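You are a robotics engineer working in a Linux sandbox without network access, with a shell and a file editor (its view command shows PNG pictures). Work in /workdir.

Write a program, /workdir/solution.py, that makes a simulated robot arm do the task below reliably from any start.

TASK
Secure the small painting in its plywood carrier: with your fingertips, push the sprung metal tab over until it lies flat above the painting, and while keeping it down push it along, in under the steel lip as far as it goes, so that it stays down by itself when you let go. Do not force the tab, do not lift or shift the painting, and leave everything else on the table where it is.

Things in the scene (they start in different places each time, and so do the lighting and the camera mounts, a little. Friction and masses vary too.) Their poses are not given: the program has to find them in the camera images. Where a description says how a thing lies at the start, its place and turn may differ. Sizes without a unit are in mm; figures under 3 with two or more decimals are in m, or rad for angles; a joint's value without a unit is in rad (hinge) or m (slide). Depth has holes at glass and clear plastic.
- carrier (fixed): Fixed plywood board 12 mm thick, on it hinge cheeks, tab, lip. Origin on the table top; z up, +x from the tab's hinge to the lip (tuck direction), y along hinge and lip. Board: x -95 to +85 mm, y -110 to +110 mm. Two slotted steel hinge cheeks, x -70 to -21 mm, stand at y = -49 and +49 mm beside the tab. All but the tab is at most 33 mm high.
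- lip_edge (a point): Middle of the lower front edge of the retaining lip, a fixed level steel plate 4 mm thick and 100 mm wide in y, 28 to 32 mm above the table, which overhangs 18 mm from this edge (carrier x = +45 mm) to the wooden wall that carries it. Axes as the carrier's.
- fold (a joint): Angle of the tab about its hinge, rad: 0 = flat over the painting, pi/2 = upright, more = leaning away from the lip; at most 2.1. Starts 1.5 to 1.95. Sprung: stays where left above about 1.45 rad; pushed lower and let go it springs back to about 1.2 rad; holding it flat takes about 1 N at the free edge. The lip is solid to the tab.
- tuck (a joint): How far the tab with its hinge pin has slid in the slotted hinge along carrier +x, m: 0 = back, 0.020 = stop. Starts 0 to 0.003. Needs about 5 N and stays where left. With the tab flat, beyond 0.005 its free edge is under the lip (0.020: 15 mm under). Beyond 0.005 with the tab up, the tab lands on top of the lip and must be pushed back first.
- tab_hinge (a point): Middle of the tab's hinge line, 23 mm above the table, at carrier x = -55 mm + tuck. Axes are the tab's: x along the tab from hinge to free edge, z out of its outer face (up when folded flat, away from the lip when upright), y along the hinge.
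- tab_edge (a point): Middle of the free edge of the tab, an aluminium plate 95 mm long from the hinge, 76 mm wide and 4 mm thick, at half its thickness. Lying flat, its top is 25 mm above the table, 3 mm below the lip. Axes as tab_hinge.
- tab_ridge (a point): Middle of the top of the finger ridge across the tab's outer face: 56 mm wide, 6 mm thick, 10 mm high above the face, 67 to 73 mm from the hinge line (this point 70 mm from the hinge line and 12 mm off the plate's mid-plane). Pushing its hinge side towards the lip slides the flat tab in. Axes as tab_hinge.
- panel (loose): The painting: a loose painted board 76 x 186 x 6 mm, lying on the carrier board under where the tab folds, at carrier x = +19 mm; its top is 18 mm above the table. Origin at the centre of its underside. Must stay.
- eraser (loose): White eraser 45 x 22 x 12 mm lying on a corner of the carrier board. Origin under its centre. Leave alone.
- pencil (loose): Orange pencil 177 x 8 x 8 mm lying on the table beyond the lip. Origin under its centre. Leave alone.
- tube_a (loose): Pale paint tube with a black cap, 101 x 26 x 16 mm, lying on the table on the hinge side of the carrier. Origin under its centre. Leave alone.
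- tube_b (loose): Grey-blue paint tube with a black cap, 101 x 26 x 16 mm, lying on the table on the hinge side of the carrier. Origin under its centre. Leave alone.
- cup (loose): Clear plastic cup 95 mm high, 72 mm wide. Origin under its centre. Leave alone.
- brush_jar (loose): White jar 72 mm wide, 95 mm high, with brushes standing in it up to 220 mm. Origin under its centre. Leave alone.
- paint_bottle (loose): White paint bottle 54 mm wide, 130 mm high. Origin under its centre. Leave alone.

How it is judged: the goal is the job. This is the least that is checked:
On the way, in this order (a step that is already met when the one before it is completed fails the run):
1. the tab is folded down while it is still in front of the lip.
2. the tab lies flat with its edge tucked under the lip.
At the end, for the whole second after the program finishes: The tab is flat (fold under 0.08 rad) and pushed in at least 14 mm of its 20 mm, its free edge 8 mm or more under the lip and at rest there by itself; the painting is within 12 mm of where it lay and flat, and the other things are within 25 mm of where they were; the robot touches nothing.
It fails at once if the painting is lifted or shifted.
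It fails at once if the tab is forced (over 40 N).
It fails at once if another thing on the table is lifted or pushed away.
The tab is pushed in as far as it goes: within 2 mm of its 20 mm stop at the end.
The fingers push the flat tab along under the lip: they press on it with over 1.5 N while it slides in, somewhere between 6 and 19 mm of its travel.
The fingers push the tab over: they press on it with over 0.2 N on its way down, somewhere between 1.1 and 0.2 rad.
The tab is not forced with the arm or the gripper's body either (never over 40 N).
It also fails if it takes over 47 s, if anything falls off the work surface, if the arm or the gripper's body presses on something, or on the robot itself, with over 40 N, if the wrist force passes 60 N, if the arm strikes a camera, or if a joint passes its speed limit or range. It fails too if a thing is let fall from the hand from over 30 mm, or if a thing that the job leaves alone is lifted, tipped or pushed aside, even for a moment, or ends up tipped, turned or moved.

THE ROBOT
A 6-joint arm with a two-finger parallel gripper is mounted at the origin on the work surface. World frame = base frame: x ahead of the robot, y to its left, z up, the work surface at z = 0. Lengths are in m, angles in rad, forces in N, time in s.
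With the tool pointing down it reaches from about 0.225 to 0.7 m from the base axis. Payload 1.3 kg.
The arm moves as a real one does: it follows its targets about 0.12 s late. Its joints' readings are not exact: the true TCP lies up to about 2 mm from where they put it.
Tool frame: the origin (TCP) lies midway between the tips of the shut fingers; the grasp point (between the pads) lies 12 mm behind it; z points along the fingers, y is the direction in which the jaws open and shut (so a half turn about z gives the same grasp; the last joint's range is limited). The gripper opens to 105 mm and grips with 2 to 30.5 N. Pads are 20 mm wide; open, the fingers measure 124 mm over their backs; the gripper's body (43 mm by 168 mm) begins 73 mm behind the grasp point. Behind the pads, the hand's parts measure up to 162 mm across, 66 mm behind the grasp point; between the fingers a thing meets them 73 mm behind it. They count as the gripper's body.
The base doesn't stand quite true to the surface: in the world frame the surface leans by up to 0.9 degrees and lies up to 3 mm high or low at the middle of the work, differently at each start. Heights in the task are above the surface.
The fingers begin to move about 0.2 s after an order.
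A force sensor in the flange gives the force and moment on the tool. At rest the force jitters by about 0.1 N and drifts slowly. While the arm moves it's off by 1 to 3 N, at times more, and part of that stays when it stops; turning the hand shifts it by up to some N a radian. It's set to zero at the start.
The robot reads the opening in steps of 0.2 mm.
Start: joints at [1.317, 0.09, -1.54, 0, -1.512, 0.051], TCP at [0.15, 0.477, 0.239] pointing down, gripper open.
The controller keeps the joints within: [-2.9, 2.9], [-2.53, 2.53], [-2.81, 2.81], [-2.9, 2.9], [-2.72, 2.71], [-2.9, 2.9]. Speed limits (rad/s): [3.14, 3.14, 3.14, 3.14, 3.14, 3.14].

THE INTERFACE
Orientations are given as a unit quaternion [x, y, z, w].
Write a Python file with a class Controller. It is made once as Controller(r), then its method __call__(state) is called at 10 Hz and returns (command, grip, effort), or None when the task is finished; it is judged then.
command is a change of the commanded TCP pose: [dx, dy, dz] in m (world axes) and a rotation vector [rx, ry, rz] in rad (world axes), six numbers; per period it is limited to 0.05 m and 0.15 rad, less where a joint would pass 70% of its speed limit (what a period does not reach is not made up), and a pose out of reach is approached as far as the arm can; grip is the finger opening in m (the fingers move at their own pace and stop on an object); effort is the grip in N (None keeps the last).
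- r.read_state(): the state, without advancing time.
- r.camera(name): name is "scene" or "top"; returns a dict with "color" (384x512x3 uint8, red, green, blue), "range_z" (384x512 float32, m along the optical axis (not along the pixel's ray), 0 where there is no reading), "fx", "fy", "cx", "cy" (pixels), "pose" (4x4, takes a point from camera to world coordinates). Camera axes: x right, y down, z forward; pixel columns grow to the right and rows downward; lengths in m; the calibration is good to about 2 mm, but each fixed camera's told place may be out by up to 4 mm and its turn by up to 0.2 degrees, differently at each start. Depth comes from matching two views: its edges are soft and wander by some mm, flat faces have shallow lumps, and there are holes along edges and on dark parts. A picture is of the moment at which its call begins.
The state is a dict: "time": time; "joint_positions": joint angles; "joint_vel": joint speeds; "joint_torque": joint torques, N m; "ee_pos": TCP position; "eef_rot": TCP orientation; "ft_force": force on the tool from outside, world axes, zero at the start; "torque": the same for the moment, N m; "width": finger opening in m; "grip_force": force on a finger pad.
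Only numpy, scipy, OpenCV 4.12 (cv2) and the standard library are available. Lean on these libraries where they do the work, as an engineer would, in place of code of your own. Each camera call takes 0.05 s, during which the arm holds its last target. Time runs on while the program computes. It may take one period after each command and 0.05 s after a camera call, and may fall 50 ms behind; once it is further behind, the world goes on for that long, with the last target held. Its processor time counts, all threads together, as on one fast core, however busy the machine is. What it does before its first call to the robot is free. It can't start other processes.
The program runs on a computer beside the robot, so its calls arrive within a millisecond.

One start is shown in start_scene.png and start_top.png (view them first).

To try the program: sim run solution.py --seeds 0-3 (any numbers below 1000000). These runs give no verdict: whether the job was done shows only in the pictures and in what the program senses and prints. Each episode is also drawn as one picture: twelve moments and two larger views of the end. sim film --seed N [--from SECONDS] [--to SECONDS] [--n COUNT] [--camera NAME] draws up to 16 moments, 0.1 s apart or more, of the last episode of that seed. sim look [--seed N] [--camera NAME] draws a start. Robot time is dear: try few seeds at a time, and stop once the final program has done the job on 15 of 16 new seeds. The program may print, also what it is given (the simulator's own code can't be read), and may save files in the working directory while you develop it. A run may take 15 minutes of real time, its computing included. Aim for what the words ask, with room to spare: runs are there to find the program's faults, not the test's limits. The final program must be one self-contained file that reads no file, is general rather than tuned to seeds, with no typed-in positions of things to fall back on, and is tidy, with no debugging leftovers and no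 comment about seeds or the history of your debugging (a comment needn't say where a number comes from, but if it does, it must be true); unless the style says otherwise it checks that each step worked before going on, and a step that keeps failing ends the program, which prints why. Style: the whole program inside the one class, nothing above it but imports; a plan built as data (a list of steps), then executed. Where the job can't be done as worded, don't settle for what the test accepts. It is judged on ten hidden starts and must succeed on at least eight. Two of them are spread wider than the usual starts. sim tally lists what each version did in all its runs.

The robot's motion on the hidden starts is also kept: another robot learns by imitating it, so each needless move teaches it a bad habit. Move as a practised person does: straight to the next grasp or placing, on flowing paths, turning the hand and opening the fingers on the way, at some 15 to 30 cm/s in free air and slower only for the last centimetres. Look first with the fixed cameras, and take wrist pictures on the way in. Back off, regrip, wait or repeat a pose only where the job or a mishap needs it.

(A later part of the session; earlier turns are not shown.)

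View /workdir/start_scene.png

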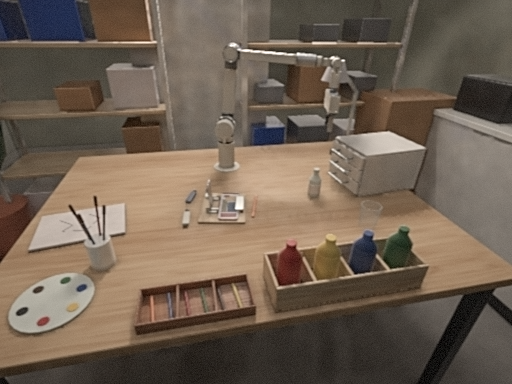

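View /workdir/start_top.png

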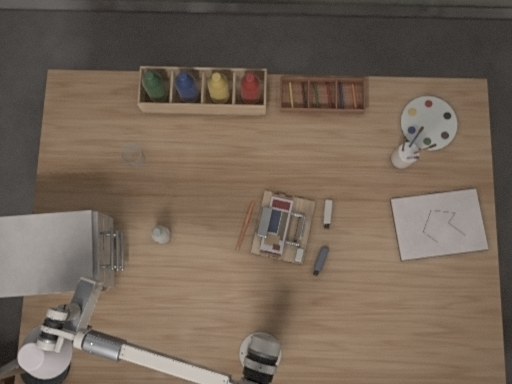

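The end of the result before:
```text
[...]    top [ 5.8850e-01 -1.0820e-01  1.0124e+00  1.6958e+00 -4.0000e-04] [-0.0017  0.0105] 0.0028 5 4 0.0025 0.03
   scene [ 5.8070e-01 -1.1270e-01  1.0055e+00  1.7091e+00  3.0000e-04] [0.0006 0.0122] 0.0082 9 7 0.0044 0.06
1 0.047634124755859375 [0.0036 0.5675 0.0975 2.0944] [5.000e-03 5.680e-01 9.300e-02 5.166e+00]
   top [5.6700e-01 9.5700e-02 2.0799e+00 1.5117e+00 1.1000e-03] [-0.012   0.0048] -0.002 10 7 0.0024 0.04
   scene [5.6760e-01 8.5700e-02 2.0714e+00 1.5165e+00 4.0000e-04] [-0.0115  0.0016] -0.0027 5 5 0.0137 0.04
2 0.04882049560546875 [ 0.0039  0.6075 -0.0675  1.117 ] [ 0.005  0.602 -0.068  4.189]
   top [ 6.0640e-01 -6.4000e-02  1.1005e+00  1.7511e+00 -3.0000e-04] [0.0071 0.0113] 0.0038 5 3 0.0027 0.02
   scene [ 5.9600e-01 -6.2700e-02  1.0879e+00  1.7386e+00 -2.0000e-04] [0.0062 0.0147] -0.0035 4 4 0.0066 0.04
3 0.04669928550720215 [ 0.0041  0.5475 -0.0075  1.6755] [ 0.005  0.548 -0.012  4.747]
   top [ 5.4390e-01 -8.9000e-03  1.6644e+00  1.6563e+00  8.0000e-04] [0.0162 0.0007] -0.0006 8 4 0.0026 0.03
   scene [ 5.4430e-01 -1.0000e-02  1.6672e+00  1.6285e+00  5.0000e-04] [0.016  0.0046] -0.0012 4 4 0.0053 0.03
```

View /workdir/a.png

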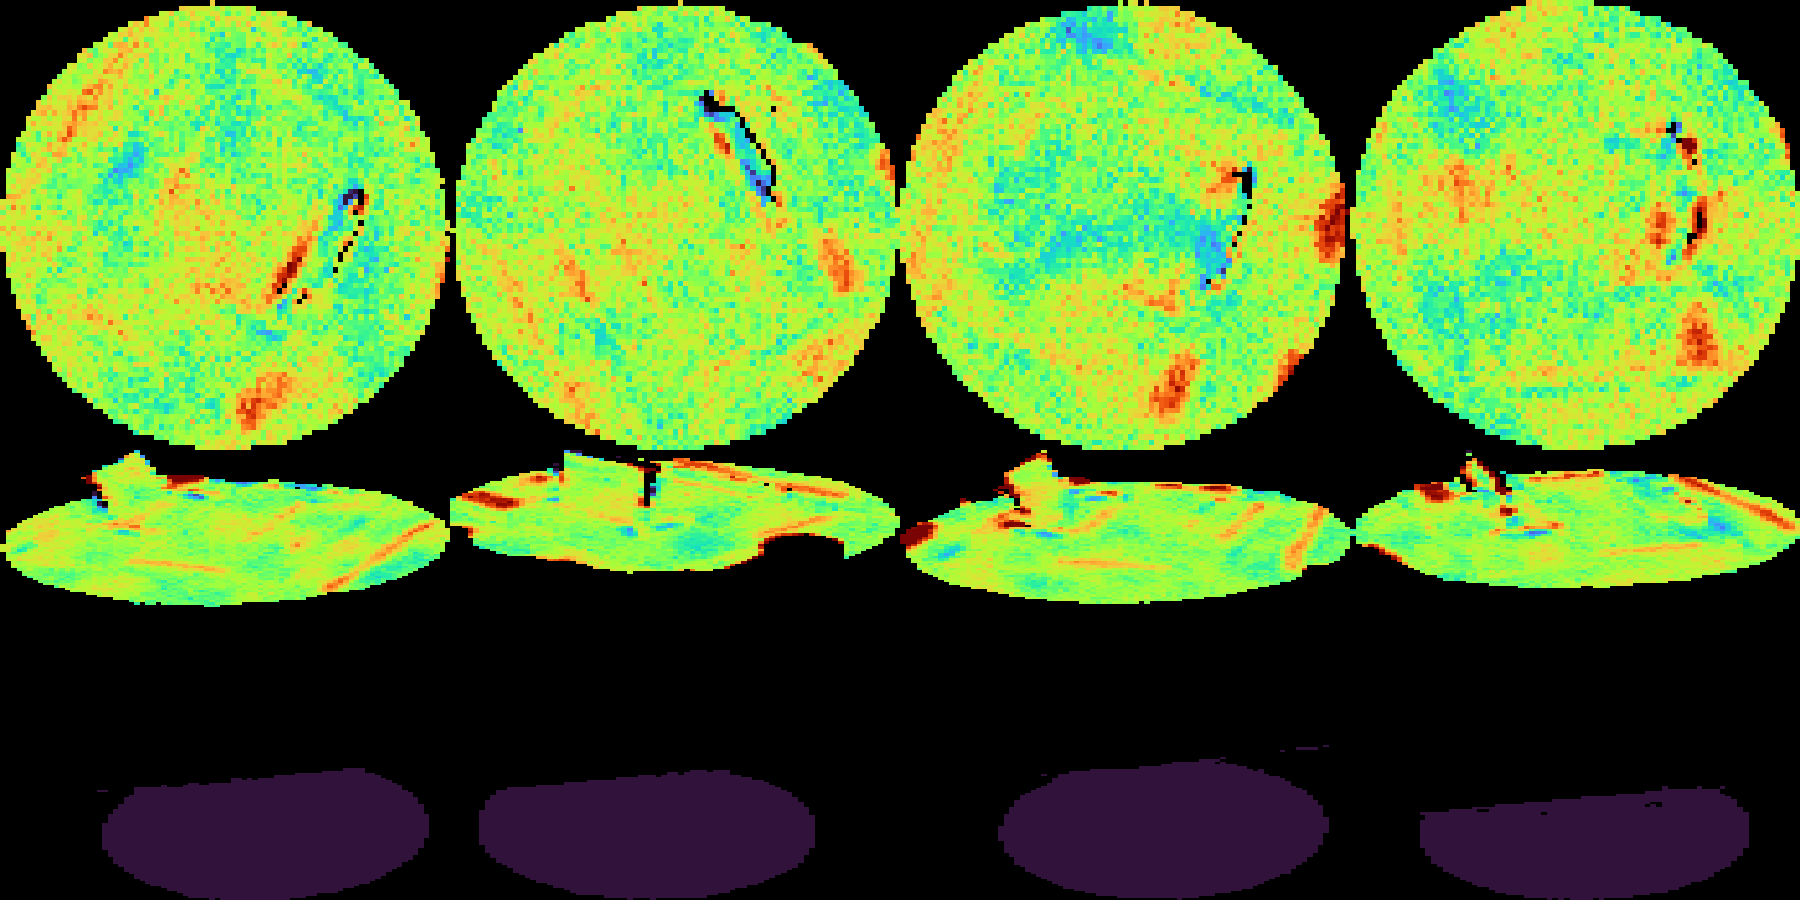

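```bash
cd /workdir; sed -i 's/near=V\[.ok.\]&(dist<.15)&(P\[...,2\]<.14)/near=V["ok"]\&(dist<.15)\&(P[...,2]<.14)\&(P[...,2]>-.03)/' perc.py
sed '/^if __name__/,$d' perc.py > exp1.py; cat >> exp1.py <<'E'
from scipy.interpolate import CubicSpline
class Controller:
    def __init__(self,r):
        self.r=r; self.g=self.run(); self.ph=''
    def __call__(self,s):
        self.s=s
        c=next(self.g,None)
        if c is None: return None
        if hasattr(self,'Rm'):
            print('%s t%.2f'%(self.ph,s['time']),'cmd',np.round(self.loc(self.p)*1e3,1),'pos',np.round(self.loc(s['ee_pos'])*1e3,1),'F',np.round(self.Rm.T@s['ft_force'],1),'rot',np.round((R.from_quat(s['eef_rot'])*self.q.inv()).as_rotvec(),3))
        return c,0.0,8
    def loc(self,p): return self.Rm.T@(p-self.org)
    def to(self,l,q=None):
        p=self.org+self.Rm@l; q=q or self.q
        c=np.r_[p-self.p,(q*self.q.inv()).as_rotvec()]; self.p=p; self.q=q; self.l=np.array(l); return c
    def run(self):
        V={n:view([self.r.camera(n) for _ in range(3)]) for n in('top','scene')}
        o=coarse(V['top']); e=[]
        for n in V:
            s,c,_=fine(V[n],o[0][1:]); e.append([*s.x[:4],c@[*s.x[:2],1]+s.x[4],*c[:2]]); print(np.round(e[-1],4))
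        e=np.mean(e,0); self.org=np.array([e[0],e[1],e[4]]); self.Rm=(R.from_rotvec([e[6],-e[5],0])*R.from_euler('z',e[2])).as_matrix()
        self.s=self.r.read_state(); self.p=self.s['ee_pos'].copy(); q0=self.q=R.from_quat(self.s['eef_rot'])
        q1=R.from_matrix(self.Rm)*R.from_euler('x',np.pi); rv=(q1*q0.inv()).as_rotvec()
        l0=self.loc(self.p); back=HINGE[0]+min(.095*np.cos(e[3]),.07*np.cos(e[3])-.012)-.035
        l1=np.array([back,0,.16]); self.ph='go'
        for u in np.linspace(0,1,40)[1:]:
            u=u*u*(3-2*u); yield self.to(l0+(l1-l0)*u,R.from_rotvec(rv*u)*q0)
        l2=np.array([back,0,.08])
        for u in np.linspace(0,1,12)[1:]:
            u=u*u*(3-2*u); yield self.to(l1+(l2-l1)*u)
        l3=HINGE+[-.008-.002,0,.052]; self.ph='fwd'
        for u in np.linspace(0,1,12)[1:]: yield self.to(l2+(l3-l2)*u)
        self.ph='arc'
        for a in np.linspace(np.pi/2,.2,18)[1:]: yield self.to(HINGE+[.052*np.cos(a)-.002*np.sin(a)-.008,0,.052*np.sin(a)+.002*np.cos(a)])
        self.ph='down'; F=lambda:self.Rm.T@self.s['ft_force']
        for i in range(30):
            if F()[2]>8: break
            yield self.to(self.l-[0,0,.001])
        self.ph='hold'
        for i in range(6): yield self.to(self.l)
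        self.ph='push'
        for i in range(45):
            if F()[0]<-18: break
            yield self.to(self.l+[.0012,0,0])
        self.ph='hold'
        for i in range(5): yield self.to(self.l)
        self.ph='up'
        for i in range(4): yield self.to(self.l+[-.002,0,.002])
        for i in range(8): yield self.to(self.l+[0,0,.01])
E
sim run exp1.py --seeds 0
```

```text
seed 0: ran (17.27 s, 0.07 s of it while the program computed)
  peaks (forces smoothed over 0.04 s; joint_speed as a share of its limit): {'wrist_N': 26.84, 'joint_speed': 0.26}
  printed:
    [ 5.8760e-01 -1.0930e-01  1.0096e+00  1.6886e+00  2.5000e-03 -2.0000e-04
      9.3000e-03]
    [ 5.8040e-01 -1.1270e-01  1.0037e+00  1.7130e+00  8.3000e-03  6.0000e-04
      1.2600e-02]
    go t0.00 cmd [265.5 680.9 225.3] pos [266.3 682.2 225.4] F [0. 0. 0.] rot [ 0. -0.  0.]
    go t0.47 cmd [263.4 677.  224.9] pos [266.3 682.3 225.4] F [-0.1 -0.1 -0.2] rot [-0.     0.     0.002]
    go t0.57 cmd [259.9 670.8 224.3] pos [266.  681.6 225.4] F [ 0.4  0.9 -0.7] rot [-0.     0.     0.005]
    go t0.68 cmd [255.2 662.2 223.5] pos [264.1 677.9 225.1] F [-0.   1.4  0.2] rot [-0.    -0.     0.007]
    go t0.78 cmd [249.3 651.5 222.5] pos [260.7 671.6 224.9] F [-0.2  1.5  0.6] rot [ 0.    -0.     0.008]
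    go t0.88 cmd [242.3 638.8 221.2] pos [256.  662.9 224.4] F [ 0.   0.5 -0.5] rot [ 0.001 -0.     0.01 ]
    go t0.97 cmd [234.3 624.2 219.8] pos [250.2 652.1 223.6] F [-0.6  1.1 -0.5] rot [ 0.001 -0.001  0.011]
    go t1.07 cmd [225.3 607.9 218.3] pos [243.3 639.4 222.5] F [1.  1.1 0.2] rot [ 0.002 -0.001  0.012]
    go t1.18 cmd [215.5 590.  216.6] pos [235.4 624.9 221.2] F [-0.3 -0.3 -0. ] rot [ 0.001 -0.001  0.013]
    go t1.27 cmd [204.8 570.7 214.7] pos [226.5 608.7 219.7] F [-0.2  0.8  0.1] rot [ 0.001 -0.001  0.015]
    go t1.38 cmd [193.4 550.  212.7] pos [216.8 591.  218. ] F [ 1.5  1.1 -1.4] rot [ 0.001 -0.001  0.016]
    go t1.48 cmd [181.4 528.2 210.6] pos [206.2 571.7 216.2] F [0.6 0.3 0.3] rot [ 0.001 -0.002  0.017]
    go t1.57 cmd [168.8 505.4 208.4] pos [194.9 551.1 214.2] F [ 0.4  0.9 -0.2] rot [ 0.001 -0.002  0.018]
    go t1.68 cmd [155.7 481.6 206.2] pos [183.  529.5 212.2] F [-0.4 -0.1 -0.1] rot [ 0.001 -0.002  0.019]
    go t1.77 cmd [142.2 457.1 203.8] pos [170.5 506.8 210. ] F [ 1.3  1.2 -0.6] rot [ 0.001 -0.002  0.02 ]
    go t1.88 cmd [128.4 432.  201.4] pos [157.5 483.2 207.8] F [ 0.5 -0.6  0.1] rot [ 0.001 -0.002  0.02 ]
    go t1.98 cmd [114.3 406.4 199. ] pos [144.  458.8 205.5] F [-0.5 -0.8  0. ] rot [ 0.001 -0.002  0.021]
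    go t2.08 cmd [100.  380.4 196.5] pos [130.2 433.8 203.1] F [ 0.3 -0.3 -0.4] rot [ 0.001 -0.002  0.021]
    go t2.17 cmd [ 85.6 354.2 194. ] pos [116.2 408.3 200.7] F [-0.3  1.   0.1] rot [ 0.001 -0.002  0.021]
    go t2.27 cmd [ 71.1 328.  191.4] pos [101.9 382.5 198.3] F [ 1.8 -0.9  0.7] rot [ 0.001 -0.003  0.021]
    go t2.38 cmd [ 56.7 301.8 188.9] pos [ 87.5 356.4 197.1] F [-0.7  0.3  0.1] rot [ 0.003 -0.006  0.021]
    go t2.48 cmd [ 42.4 275.9 186.4] pos [ 72.2 330.9 194.3] F [ 0.4  0.4 -0.3] rot [ 0.002 -0.006  0.021]
    go t2.58 cmd [ 28.3 250.3 184. ] pos [ 57.1 305.5 190.7] F [-0.2 -0.2  0.5] rot [ 0.001 -0.004  0.02 ]
    go t2.67 cmd [ 14.4 225.1 181.6] pos [ 42.8 279.8 188.3] F [ 1.1 -0.9 -0.6] rot [ 0.001 -0.004  0.02 ]
    go t2.77 cmd [  0.9 200.6 179.2] pos [ 28.7 254.3 186.1] F [ 1.8 -1.4 -2.1] rot [ 0.001 -0.004  0.019]
    go t2.88 cmd [-12.1 176.9 177. ] pos [ 14.9 229.3 183.8] F [ 0.  -1.8 -0.1] rot [ 0.001 -0.004  0.019]
    go t2.98 cmd [-24.7 154.  174.8] pos [  1.4 204.9 181.6] F [ 0.5 -1.6  0.2] rot [ 0.    -0.004  0.018]
    go t3.08 cmd [-36.7 132.2 172.7] pos [-11.6 181.3 179.5] F [ 1.8 -0.4  1. ] rot [ 0.    -0.004  0.017]
    go t3.17 cmd [-48.1 111.6 170.7] pos [-24.2 158.4 177.5] F [ 0.  -0.9 -1. ] rot [ 0.    -0.004  0.016]
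    go t3.27 cmd [-58.8  92.2 168.8] pos [-36.3 136.6 175.5] F [ 0.7 -1.7  0.8] rot [ 0.    -0.004  0.015]
    go t3.38 cmd [-68.6  74.3 167.1] pos [-47.7 116.  173.7] F [-0.6 -1.2 -0.6] rot [ 0.    -0.003  0.014]
    go t3.48 cmd [-77.6  58.  165.6] pos [-58.4  96.6 171.9] F [ 0.8 -1.2 -0.6] rot [ 0.    -0.003  0.013]
    go t3.58 cmd [-85.6  43.5 164.2] pos [-68.3  78.6 170.3] F [ 0.2 -2.1 -0.2] rot [ 0.    -0.003  0.012]
    go t3.67 cmd [-92.6  30.8 162.9] pos [-77.3  62.1 168.7] F [-0.4 -0.8 -0. ] rot [ 0.    -0.004  0.01 ]
    go t3.77 cmd [-98.5  20.1 161.9] pos [-85.3  46.9 167.4] F [ 0.1 -2.1  0.7] rot [-0.    -0.005  0.009]
    go t3.88 cmd [-103.2   11.5  161.1] pos [-92.4  34.  166.2] F [ 1.4 -2.   0.3] rot [-0.    -0.005  0.007]
    go t3.98 cmd [-106.7    5.2  160.5] pos [-98.4  23.1 165.1] F [ 0.2 -1.5 -0.1] rot [-0.    -0.005  0.005]
    go t4.08 cmd [-108.8    1.3  160.1] pos [-102.8   13.9  164. ] F [ 0.4 -2.2  0.8] rot [ 0.001 -0.004  0.003]
    go t4.17 cmd [-109.6   -0.   160. ] pos [-106.1    7.   162.7] F [ 0.  -2.   0.2] rot [ 0.001 -0.003  0.002]
    go t4.28 cmd [-109.6    0.   158.1] pos [-108.1    2.6  161.8] F [ 0.6 -2.2  0.4] rot [ 0.002 -0.002  0.   ]
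    go t4.38 cmd [-109.6    0.   153. ] pos [-108.9    0.8  161.1] F [ 0.6 -1.3 -0.1] rot [ 0.002 -0.001 -0.   ]
    go t4.47 cmd [-109.6   -0.   145.4] pos [-108.8    0.2  159.9] F [ 1.2 -1.4 -0.3] rot [ 0.002 -0.002  0.   ]
    go t4.58 cmd [-109.6   -0.   136. ] pos [-108.4   -1.6  157.2] F [ 0.8 -1.7  0.2] rot [ 0.    -0.007  0.   ]
    go t4.67 cmd [-109.6   -0.   125.4] pos [-108.6   -1.3  149.2] F [-0.2 -2.1  0.2] rot [ 0.001 -0.006 -0.   ]
    go t4.78 cmd [-109.6    0.   114.6] pos [-108.8   -0.6  138.8] F [-0.5 -1.6  0.5] rot [ 0.002 -0.003 -0.   ]
    go t4.88 cmd [-109.6   -0.   104. ] pos [-109.1   -0.2  127.8] F [-0.1 -2.1  0.1] rot [ 0.002 -0.002 -0.   ]
    go t4.97 cmd [-109.6    0.    94.6] pos [-109.2    0.   116.7] F [ 0.  -2.1  0. ] rot [ 0.002 -0.001 -0.001]
    go t5.08 cmd [-109.6    0.    87. ] pos [-1.094e+02  1.000e-01  1.061e+02] F [-0.1 -2.2 -0.9] rot [ 0.003 -0.001 -0.001]
    go t5.17 cmd [-109.6   -0.    81.9] pos [-109.5    0.2   96.6] F [-1.1 -2.1 -0.4] rot [ 0.003 -0.001 -0.001]
    go t5.28 cmd [-109.6   -0.    80. ] pos [-109.6    0.3   89. ] F [-0.1 -2.1 -0.1] rot [ 0.003 -0.001 -0.001]
    fwd t5.38 cmd [-105.4   -0.    79.5] pos [-109.6    0.3   83.8] F [ 0.8 -1.4  0.1] rot [ 0.003 -0.001 -0.001]
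    fwd t5.47 cmd [-101.2   -0.    79.1] pos [-109.2    0.2   81.5] F [ 0.1 -1.6  0.3] rot [ 0.003 -0.001 -0.   ]
    fwd t5.58 cmd [-97.   -0.   78.6] pos [-105.9    0.7   80.3] F [ 0.3 -1.6  0.4] rot [ 0.003 -0.    -0.   ]
    fwd t5.67 cmd [-92.8  -0.   78.2] pos [-101.7    1.8   78.7] F [ 0.7 -2.2  0.5] rot [0.004 0.002 0.   ]
    fwd t5.78 cmd [-88.6  -0.   77.7] pos [-97.3   1.9  78.1] F [ 0.  -2.   0.3] rot [0.004 0.003 0.   ]
    fwd t5.88 cmd [-84.4  -0.   77.3] pos [-92.7   1.2  78.5] F [ 0.2 -2.2  0.5] rot [0.003 0.001 0.   ]
    fwd t5.97 cmd [-80.3  -0.   76.8] pos [-88.3   0.7  78.5] F [ 0.2 -2.1  0.6] rot [ 0.003 -0.     0.   ]
    fwd t6.08 cmd [-76.1  -0.   76.4] pos [-84.3   0.4  78.5] F [-0.1 -1.1  1. ] rot [ 0.002 -0.001 -0.   ]
    fwd t6.17 cmd [-71.9  -0.   75.9] pos [-80.1   0.2  78.3] F [-0.7 -1.4  1.6] rot [ 0.002 -0.001 -0.   ]
    fwd t6.28 cmd [-67.7  -0.   75.5] pos [-75.8   0.1  77.8] F [-0.8 -1.2  0.8] rot [ 0.002 -0.002 -0.   ]
    fwd t6.38 cmd [-63.5  -0.   75. ] pos [-71.6   0.1  77.3] F [-0.2 -2.1  0.5] rot [ 0.002 -0.002 -0.   ]
    arc t6.47 cmd [-59.3   0.   75. ] pos [-67.4   0.1  76.8] F [-0.4 -1.1  1.2] rot [ 0.002 -0.001 -0.   ]
    arc t6.58 cmd [-55.1   0.   74.6] pos [-63.1   0.1  76.4] F [-0.9 -1.2  0.6] rot [ 0.002 -0.002  0.   ]
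    arc t6.67 cmd [-51.  -0.  74.] pos [-58.9   0.1  76.1] F [-0.3 -1.4  0.9] rot [ 0.002 -0.002  0.   ]
    arc t6.78 cmd [-46.9  -0.   73. ] pos [-54.7   0.1  75.6] F [-0.8 -1.2  0.1] rot [ 0.002 -0.002  0.   ]
    arc t6.88 cmd [-42.9  -0.   71.6] pos [-50.6   0.2  74.9] F [-0.5 -1.6  0.5] rot [ 0.002 -0.001  0.   ]
    arc t6.97 cmd [-39.1  -0.   70. ] pos [-46.7   0.4  73.9] F [-0.6 -1.8  0. ] rot [ 0.002 -0.001 -0.   ]
    arc t7.08 cmd [-35.4   0.   68. ] pos [-42.8   0.4  72.7] F [-0.7 -1.9 -0. ] rot [ 0.002 -0.    -0.   ]
    arc t7.17 cmd [-31.8   0.   65.8] pos [-38.9   0.4  71.2] F [-0.4 -1.1  0.2] rot [ 0.002 -0.    -0.   ]
    arc t7.28 cmd [-28.5   0.   63.2] pos [-35.1   0.4  69.4] F [-0.7 -1.6 -0.4] rot [ 0.002 -0.001 -0.   ]
    arc t7.38 cmd [-25.4   0.   60.4] pos [-31.4   0.3  67.3] F [-0.1 -1.6  0.5] rot [ 0.003 -0.001  0.   ]
    arc t7.47 cmd [-22.5  -0.   57.4] pos [-27.9   0.2  64.9] F [-0.1 -1.2  0.6] rot [ 0.002 -0.002  0.   ]
    arc t7.58 cmd [-19.8   0.   54.1] pos [-24.7   0.   62.2] F [ 0.3 -1.6  0.3] rot [ 0.002 -0.002  0.   ]
    arc t7.67 cmd [-17.4   0.   50.7] pos [-21.8  -0.1  59.2] F [-0.4 -1.1  0.7] rot [ 0.002 -0.002  0.   ]
    arc t7.78 cmd [-15.4   0.   47. ] pos [-19.2  -0.1  55.9] F [ 0.3 -1.4  1.1] rot [ 0.002 -0.002 -0.   ]
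    arc t7.88 cmd [-13.6  -0.   43.3] pos [-16.7  -0.1  52.6] F [ 0.9 -1.4  1.9] rot [ 0.002 -0.002  0.   ]
    arc t7.97 cmd [-12.1   0.   39.3] pos [-14.5  -0.1  49. ] F [ 0.1 -1.   1.6] rot [ 0.002 -0.003  0.   ]
    arc t8.07 cmd [-10.9  -0.   35.3] pos [-12.5  -0.1  45.4] F [ 1.6 -0.7  1.7] rot [ 0.003 -0.003  0.   ]
    down t8.18 cmd [-10.9   0.   34.3] pos [-10.9  -0.4  41.7] F [ 0.8 -0.   1.8] rot [ 0.002 -0.003  0.   ]
    down t8.28 cmd [-10.9   0.   33.3] pos [-9.8 -0.8 38.4] F [ 0.7 -0.7  1.5] rot [ 0.002 -0.004  0.   ]
    down t8.38 cmd [-10.9   0.   32.3] pos [-9.5 -1.1 37.1] F [ 0.2 -0.7  1.6] rot [ 0.002 -0.004  0.   ]
    down t8.47 cmd [-10.9   0.   31.3] pos [-9.4 -1.2 36.1] F [ 1.  -1.1  2.3] rot [ 0.002 -0.005 -0.   ]
    down t8.57 cmd [-10.9   0.   30.3] pos [-9.5 -1.2 35. ] F [ 1.3 -1.9  1.7] rot [ 0.002 -0.005 -0.   ]
    down t8.68 cmd [-10.9   0.   29.3] pos [-9.6 -0.9 33.8] F [ 1.1 -2.4  1.6] rot [ 0.002 -0.005 -0.   ]
    down t8.78 cmd [-10.9   0.   28.3] pos [-9.8 -0.6 32.4] F [ 1.8 -3.3  1.8] rot [ 0.002 -0.004 -0.   ]
    down t8.88 cmd [-10.9   0.   27.3] pos [-9.9 -0.3 31.1] F [ 1.3 -2.4  1.4] rot [ 0.002 -0.003 -0.   ]
    down t8.97 cmd [-10.9   0.   26.3] pos [-10.   -0.1  29.9] F [ 0.9 -2.7  2.2] rot [ 0.002 -0.002 -0.   ]
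    down t9.07 cmd [-10.9   0.   25.3] pos [-10.1   0.   28.8] F [ 1.1 -2.4  2.1] rot [ 0.003 -0.002 -0.   ]
    down t9.18 cmd [-10.9  -0.   24.3] pos [-10.2   0.1  27.7] F [ 1.5 -2.2  2.1] rot [ 0.003 -0.002 -0.   ]
    down t9.28 cmd [-10.9  -0.   23.3] pos [-10.2   0.2  26.7] F [ 1.8 -2.1  2.5] rot [ 0.003 -0.002 -0.   ]
    down t9.38 cmd [-10.9  -0.   22.3] pos [-10.2   0.2  25.6] F [ 2.1 -2.2  2.1] rot [ 0.003 -0.001 -0.   ]
    down t9.47 cmd [-10.9  -0.   21.3] pos [-10.2   0.3  24.6] F [ 1.9 -2.2  2.1] rot [ 0.003 -0.001 -0.   ]
    down t9.57 cmd [-10.9  -0.   20.3] pos [-10.2   0.3  23.6] F [ 2.  -2.1  1.8] rot [ 0.003 -0.001 -0.   ]
    down t9.68 cmd [-10.9  -0.   19.3] pos [-10.3   0.3  22.6] F [ 1.4 -2.2  2.3] rot [ 0.003 -0.001 -0.   ]
    down t9.78 cmd [-10.9  -0.   18.3] pos [-10.2   0.3  21.6] F [ 1.6 -2.   2. ] rot [ 0.003 -0.001 -0.   ]
    down t9.88 cmd [-10.9  -0.   17.3] pos [-10.1   0.2  20.7] F [ 1.8 -1.7  2.7] rot [ 0.003 -0.001 -0.   ]
    down t9.97 cmd [-10.9  -0.   16.3] pos [-10.1   0.1  20.4] F [0.8 0.  5.9] rot [ 0.002 -0.002 -0.   ]
    hold t10.07 cmd [-10.9  -0.   16.3] pos [-10.1   0.   20.2] F [0.3 1.7 8.5] rot [ 0.002 -0.002 -0.   ]
    hold t10.18 cmd [-10.9  -0.   16.3] pos [-10.1  -0.1  20.1] F [ 0.1  2.5 10.1] rot [ 0.002 -0.002 -0.   ]
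    hold t10.28 cmd [-10.9  -0.   16.3] pos [-10.1  -0.1  20. ] F [-0.1  2.7 10.6] rot [ 0.002 -0.002 -0.   ]
    hold t10.38 cmd [-10.9  -0.   16.3] pos [-10.1  -0.1  20. ] F [ 0.   2.7 10.8] rot [ 0.002 -0.002 -0.   ]
    hold t10.47 cmd [-10.9  -0.   16.3] pos [-10.1  -0.1  20. ] F [-0.2  2.7 10.7] rot [ 0.002 -0.002 -0.   ]
    hold t10.57 cmd [-10.9  -0.   16.3] pos [-10.1  -0.1  20. ] F [-0.2  3.  10.6] rot [ 0.002 -0.002 -0.   ]
    push t10.68 cmd [-9.7 -0.  16.3] pos [-10.1  -0.1  20. ] F [-0.   2.9 10.7] rot [ 0.002 -0.002 -0.   ]
    push t10.78 cmd [-8.5  0.  16.3] pos [-10.1  -0.1  20. ] F [-0.5  2.8 10.7] rot [ 0.002 -0.002 -0.   ]
    push t10.88 cmd [-7.3  0.  16.3] pos [-10.   -0.   19.9] F [-2.2  2.6 12.4] rot [ 0.001 -0.002  0.   ]
    push t10.97 cmd [-6.1  0.  16.3] pos [-10.   -0.   19.7] F [-4.1  2.2 13.9] rot [-0.    -0.001 -0.   ]
    push t11.07 cmd [-4.9 -0.  16.3] pos [-9.7 -0.1 19.7] F [-4.7  2.8 14.3] rot [-0.001 -0.001 -0.001]
    push t11.18 cmd [-3.7 -0.  16.3] pos [-8.7 -0.  19.7] F [-5.1  3.2 14.2] rot [-0.001 -0.001 -0.001]
    push t11.28 cmd [-2.5  0.  16.3] pos [-7.6 -0.  19.6] F [-5.1  3.3 14.5] rot [-0.001 -0.001 -0.002]
    push t11.38 cmd [-1.3  0.  16.3] pos [-6.4 -0.  19.6] F [-5.3  2.9 14.2] rot [-0.001 -0.001 -0.002]
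    push t11.47 cmd [-0.1  0.  16.3] pos [-5.2 -0.  19.6] F [-4.8  2.8 13.6] rot [-0.001 -0.001 -0.002]
    push t11.57 cmd [ 1.1 -0.  16.3] pos [-4.  -0.  19.6] F [-4.7  2.9 14.5] rot [-0.001 -0.001 -0.002]
    push t11.68 cmd [ 2.3 -0.  16.3] pos [-2.8  0.  19.6] F [-5.2  2.8 14.7] rot [-0.001 -0.001 -0.002]
    push t11.78 cmd [ 3.5  0.  16.3] pos [-1.6  0.  19.6] F [-4.8  2.7 14.8] rot [-0.001 -0.001 -0.001]
    push t11.88 cmd [ 4.7  0.  16.3] pos [-0.4  0.  19.6] F [-5.1  2.9 14.2] rot [-0.001 -0.001 -0.001]
    push t11.97 cmd [ 5.9  0.  16.3] pos [ 0.8  0.  19.6] F [-4.9  2.4 14.2] rot [-0.001 -0.001 -0.001]
    push t12.07 cmd [ 7.1 -0.  16.3] pos [ 2.   0.  19.6] F [-4.4  2.9 14.2] rot [-0.001 -0.    -0.001]
    push t12.18 cmd [ 8.3 -0.  16.3] pos [ 3.2  0.1 19.6] F [-4.8  2.8 14.2] rot [-0.001 -0.    -0.001]
    push t12.28 cmd [ 9.5  0.  16.3] pos [ 4.4  0.1 19.6] F [-4.6  3.4 14.3] rot [-0.001 -0.    -0.001]
    push t12.38 cmd [10.7  0.  16.3] pos [ 5.6  0.1 19.6] F [-4.6  3.6 14.2] rot [-0.001 -0.    -0.001]
    push t12.47 cmd [11.9  0.  16.3] pos [ 6.8  0.1 19.6] F [-4.6  3.7 14.9] rot [-0.001 -0.    -0.001]
    push t12.57 cmd [13.1 -0.  16.3] pos [ 7.4  0.1 19.5] F [-6.6  3.1 15.2] rot [-0.002  0.001 -0.002]
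    push t12.68 cmd [14.3 -0.  16.3] pos [ 7.5  0.1 19.5] F [-8.7  3.5 15.6] rot [-0.003  0.002 -0.002]
    push t12.78 cmd [15.5  0.  16.3] pos [ 7.5  0.  19.4] F [-10.4   4.   16.3] rot [-0.003  0.003 -0.003]
    push t12.88 cmd [16.7  0.  16.3] pos [ 7.5  0.  19.3] F [-12.2   4.3  17.2] rot [-0.004  0.005 -0.004]
    push t12.97 cmd [17.9 -0.  16.3] pos [ 7.6 -0.  19.3] F [-14.1   4.3  17.8] rot [-0.005  0.006 -0.005]
    push t13.07 cmd [19.1 -0.  16.3] pos [ 7.6 -0.1 19.2] F [-15.9   4.5  18.3] rot [-0.006  0.007 -0.006]
    push t13.18 cmd [20.3 -0.  16.3] pos [ 9.1 -0.4 19.3] F [-13.    2.3  15.9] rot [-0.006  0.006 -0.005]
    push t13.28 cmd [21.5  0.  16.3] pos [10.6 -0.7 19.3] F [-12.9   1.5  14.3] rot [-0.006  0.005 -0.005]
    push t13.38 cmd [22.7  0.  16.3] pos [11.9 -0.9 19.3] F [-12.4   0.9  14.3] rot [-0.006  0.005 -0.005]
    push t13.47 cmd [23.9 -0.  16.3] pos [13.2 -1.1 19.3] F [-12.5   0.9  14.2] rot [-0.006  0.004 -0.005]
    push t13.57 cmd [25.1 -0.  16.3] pos [14.6 -1.3 19.2] F [-12.1  -0.   13.4] rot [-0.007  0.004 -0.005]
    push t13.68 cmd [26.3 -0.  16.3] pos [15.9 -1.5 19.2] F [-11.7  -0.3  13.5] rot [-0.007  0.003 -0.005]
    push t13.78 cmd [27.5  0.  16.3] pos [17.2 -1.6 19.2] F [-11.7  -0.5  13.4] rot [-0.007  0.003 -0.004]
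    push t13.88 cmd [28.7  0.  16.3] pos [18.5 -1.7 19.1] F [-11.4  -0.1  13.2] rot [-0.007  0.002 -0.004]
    push t13.97 cmd [29.9 -0.  16.3] pos [19.2 -1.8 19. ] F [-14.4  -0.2  14.3] rot [-0.007  0.002 -0.005]
    push t14.07 cmd [31.1 -0.  16.3] pos [19.2 -1.9 19. ] F [-15.7  -0.2  14.4] rot [-0.008  0.004 -0.006]
    push t14.18 cmd [32.3 -0.  16.3] pos [19.3 -1.9 18.8] F [-17.5   0.4  15. ] rot [-0.009  0.005 -0.006]
    hold t14.28 cmd [32.3 -0.  16.3] pos [19.3 -1.9 18.8] F [-19.6   0.5  15.8] rot [-0.009  0.006 -0.007]
    hold t14.38 cmd [32.3 -0.  16.3] pos [19.4 -2.  18.7] F [-20.8   1.   16.5] rot [-0.01   0.007 -0.008]
    hold t14.47 cmd [32.3 -0.  16.3] pos [19.4 -2.  18.7] F [-20.9   0.9  16.5] rot [-0.01   0.008 -0.008]
    hold t14.57 cmd [32.3 -0.  16.3] pos [19.4 -2.  18.7] F [-20.9   0.9  16.6] rot [-0.01   0.008 -0.008]
    hold t14.68 cmd [32.3 -0.  16.3] pos [19.4 -2.  18.7] F [-20.9   0.9  16.3] rot [-0.01   0.008 -0.008]
    up t14.78 cmd [30.3  0.  18.3] pos [19.4 -2.  18.7] F [-20.8   0.9  16.3] rot [-0.01   0.008 -0.008]
    up t14.88 cmd [28.3  0.  20.3] pos [19.4 -2.  18.8] F [-20.6   0.3  15.8] rot [-0.01   0.008 -0.008]
    up t14.97 cmd [26.3  0.  22.3] pos [19.3 -1.8 18.8] F [-18.9  -0.9  14.7] rot [-0.01   0.008 -0.007]
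    up t15.07 cmd [24.3  0.  24.3] pos [19.3 -1.7 19.2] F [-15.4  -1.9  10.4] rot [-0.009  0.008 -0.005]
    up t15.18 cmd [24.3 -0.  34.3] pos [19.2 -1.4 19.7] F [-11.9  -3.5   5.6] rot [-0.008  0.008 -0.004]
    up t15.28 cmd [24.3  0.  44.3] pos [19.  -0.7 21.1] F [-8.6 -7.3 -1.3] rot [-0.006  0.008 -0.003]
    up t15.38 cmd [24.3 -0.  54.3] pos [18.6  2.1 25.6] F [-4.9 -5.6 -3.8] rot [-0.002  0.014 -0.004]
    up t15.47 cmd [24.3  0.  64.3] pos [19.  5. 33.] F [-1.7 -1.6 -1.4] rot [ 0.002  0.02  -0.004]
    up t15.57 cmd [24.3 -0.  74.3] pos [22.7  3.2 47.7] F [-0.5 -2.1  0.5] rot [ 0.003  0.011 -0.001]
    up t15.68 cmd [24.3  0.  84.3] pos [24.5  1.4 61.8] F [ 1.2 -3.  -0.2] rot [0.002 0.003 0.   ]
    up t15.78 cmd [24.3 -0.  94.3] pos [25.   0.8 73.5] F [ 1.2 -1.7 -0.3] rot [0.002 0.001 0.001]
    up t15.88 cmd [ 24.3   0.  104.3] pos [25.3  0.6 84.2] F [ 0.9 -2.1 -0.3] rot [ 0.002 -0.     0.001]
seed 0 drawn, picture: /workdir/pics/film_5_0.png
1 run
```

View /workdir/pics/film_5_0.png

```bash
cd /workdir; sim film --seed 0 --from 5.5 --to 15.5 --n 12; sim film --seed 0 --camera xx
```

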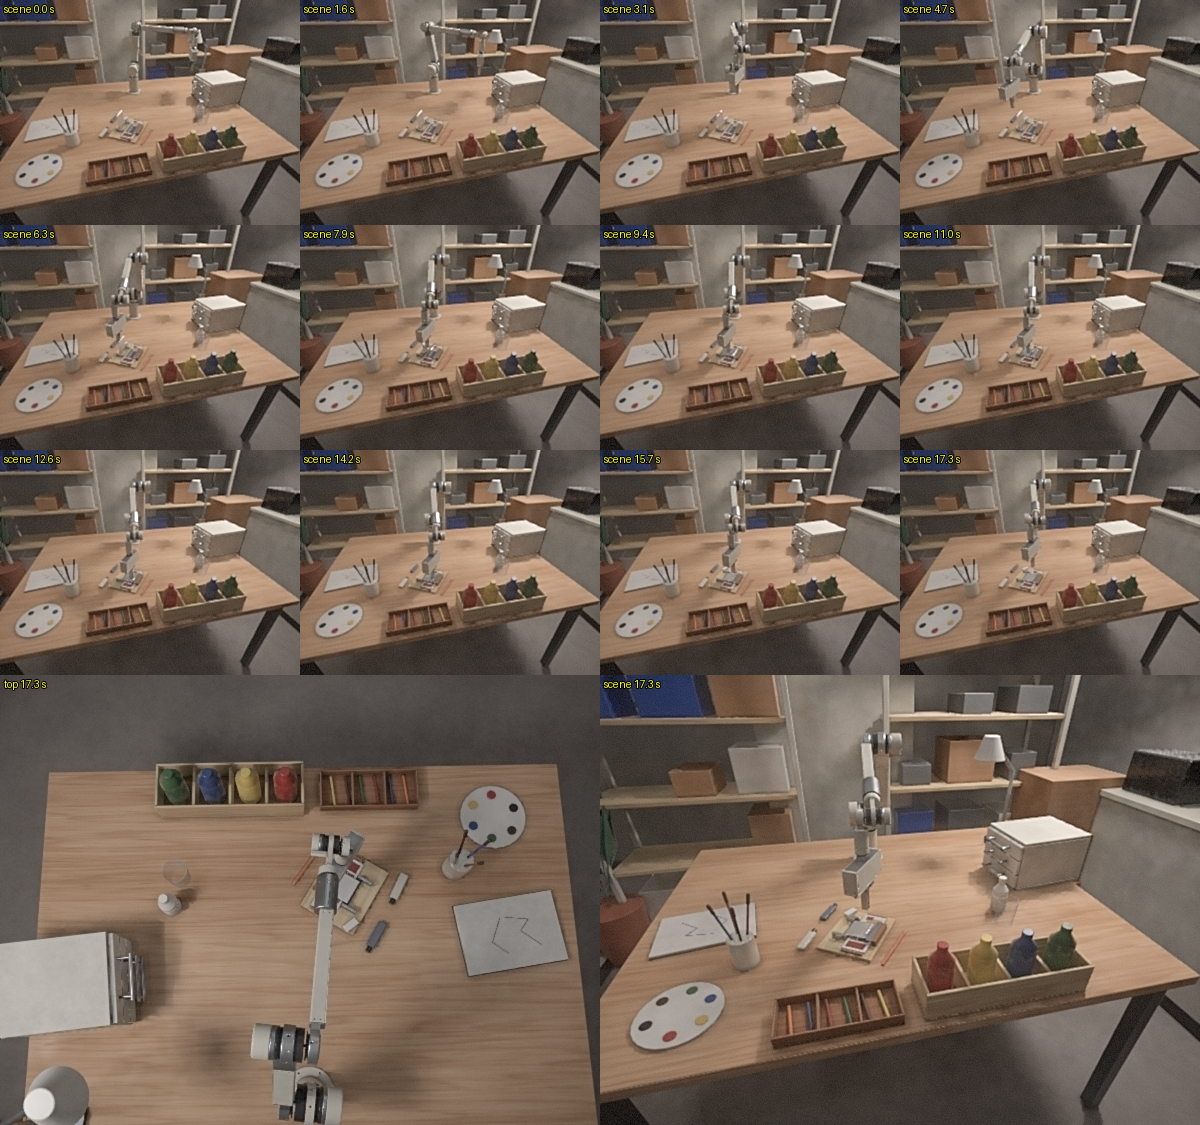

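```text
picture: /workdir/pics/part_0_0.png
refused: cameras: scene, top
```

View /workdir/pics/part_0_0.png

```bash
cd /workdir; for s in $(seq 4 23); do sim look --seed $s --camera top | tail -1; done > looks.txt; tail -2 looks.txt; python3 - <<'E'
import cv2,numpy as np
ims=[]
for i,l in enumerate(open('looks.txt')):
    im=cv2.imread(l.split()[-1])[40:360,80:460].copy(); cv2.putText(im,str(i+4),(5,20),0,.7,(0,255,255),2); ims.append(im)
cv2.imwrite('a.png',np.vstack([np.hstack(ims[i:i+5]) for i in range(0,20,5)]))
E
```

View /workdir/a.png

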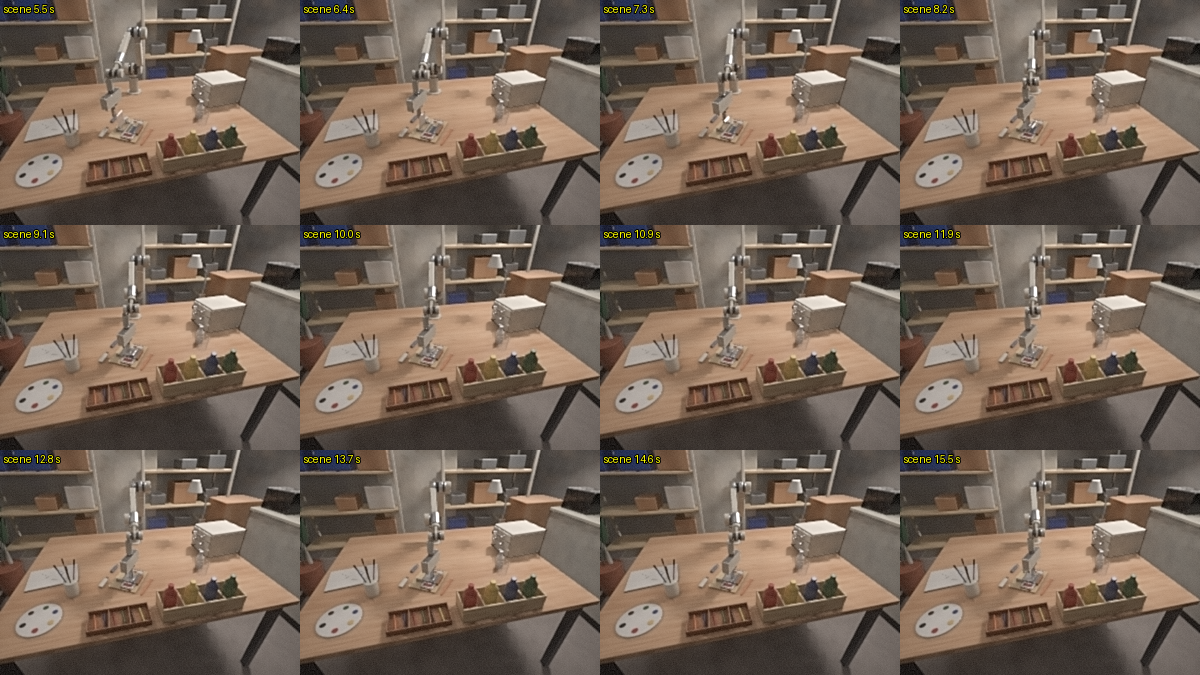

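```text
picture: /workdir/pics/look_20.png
picture: /workdir/pics/look_21.png
```

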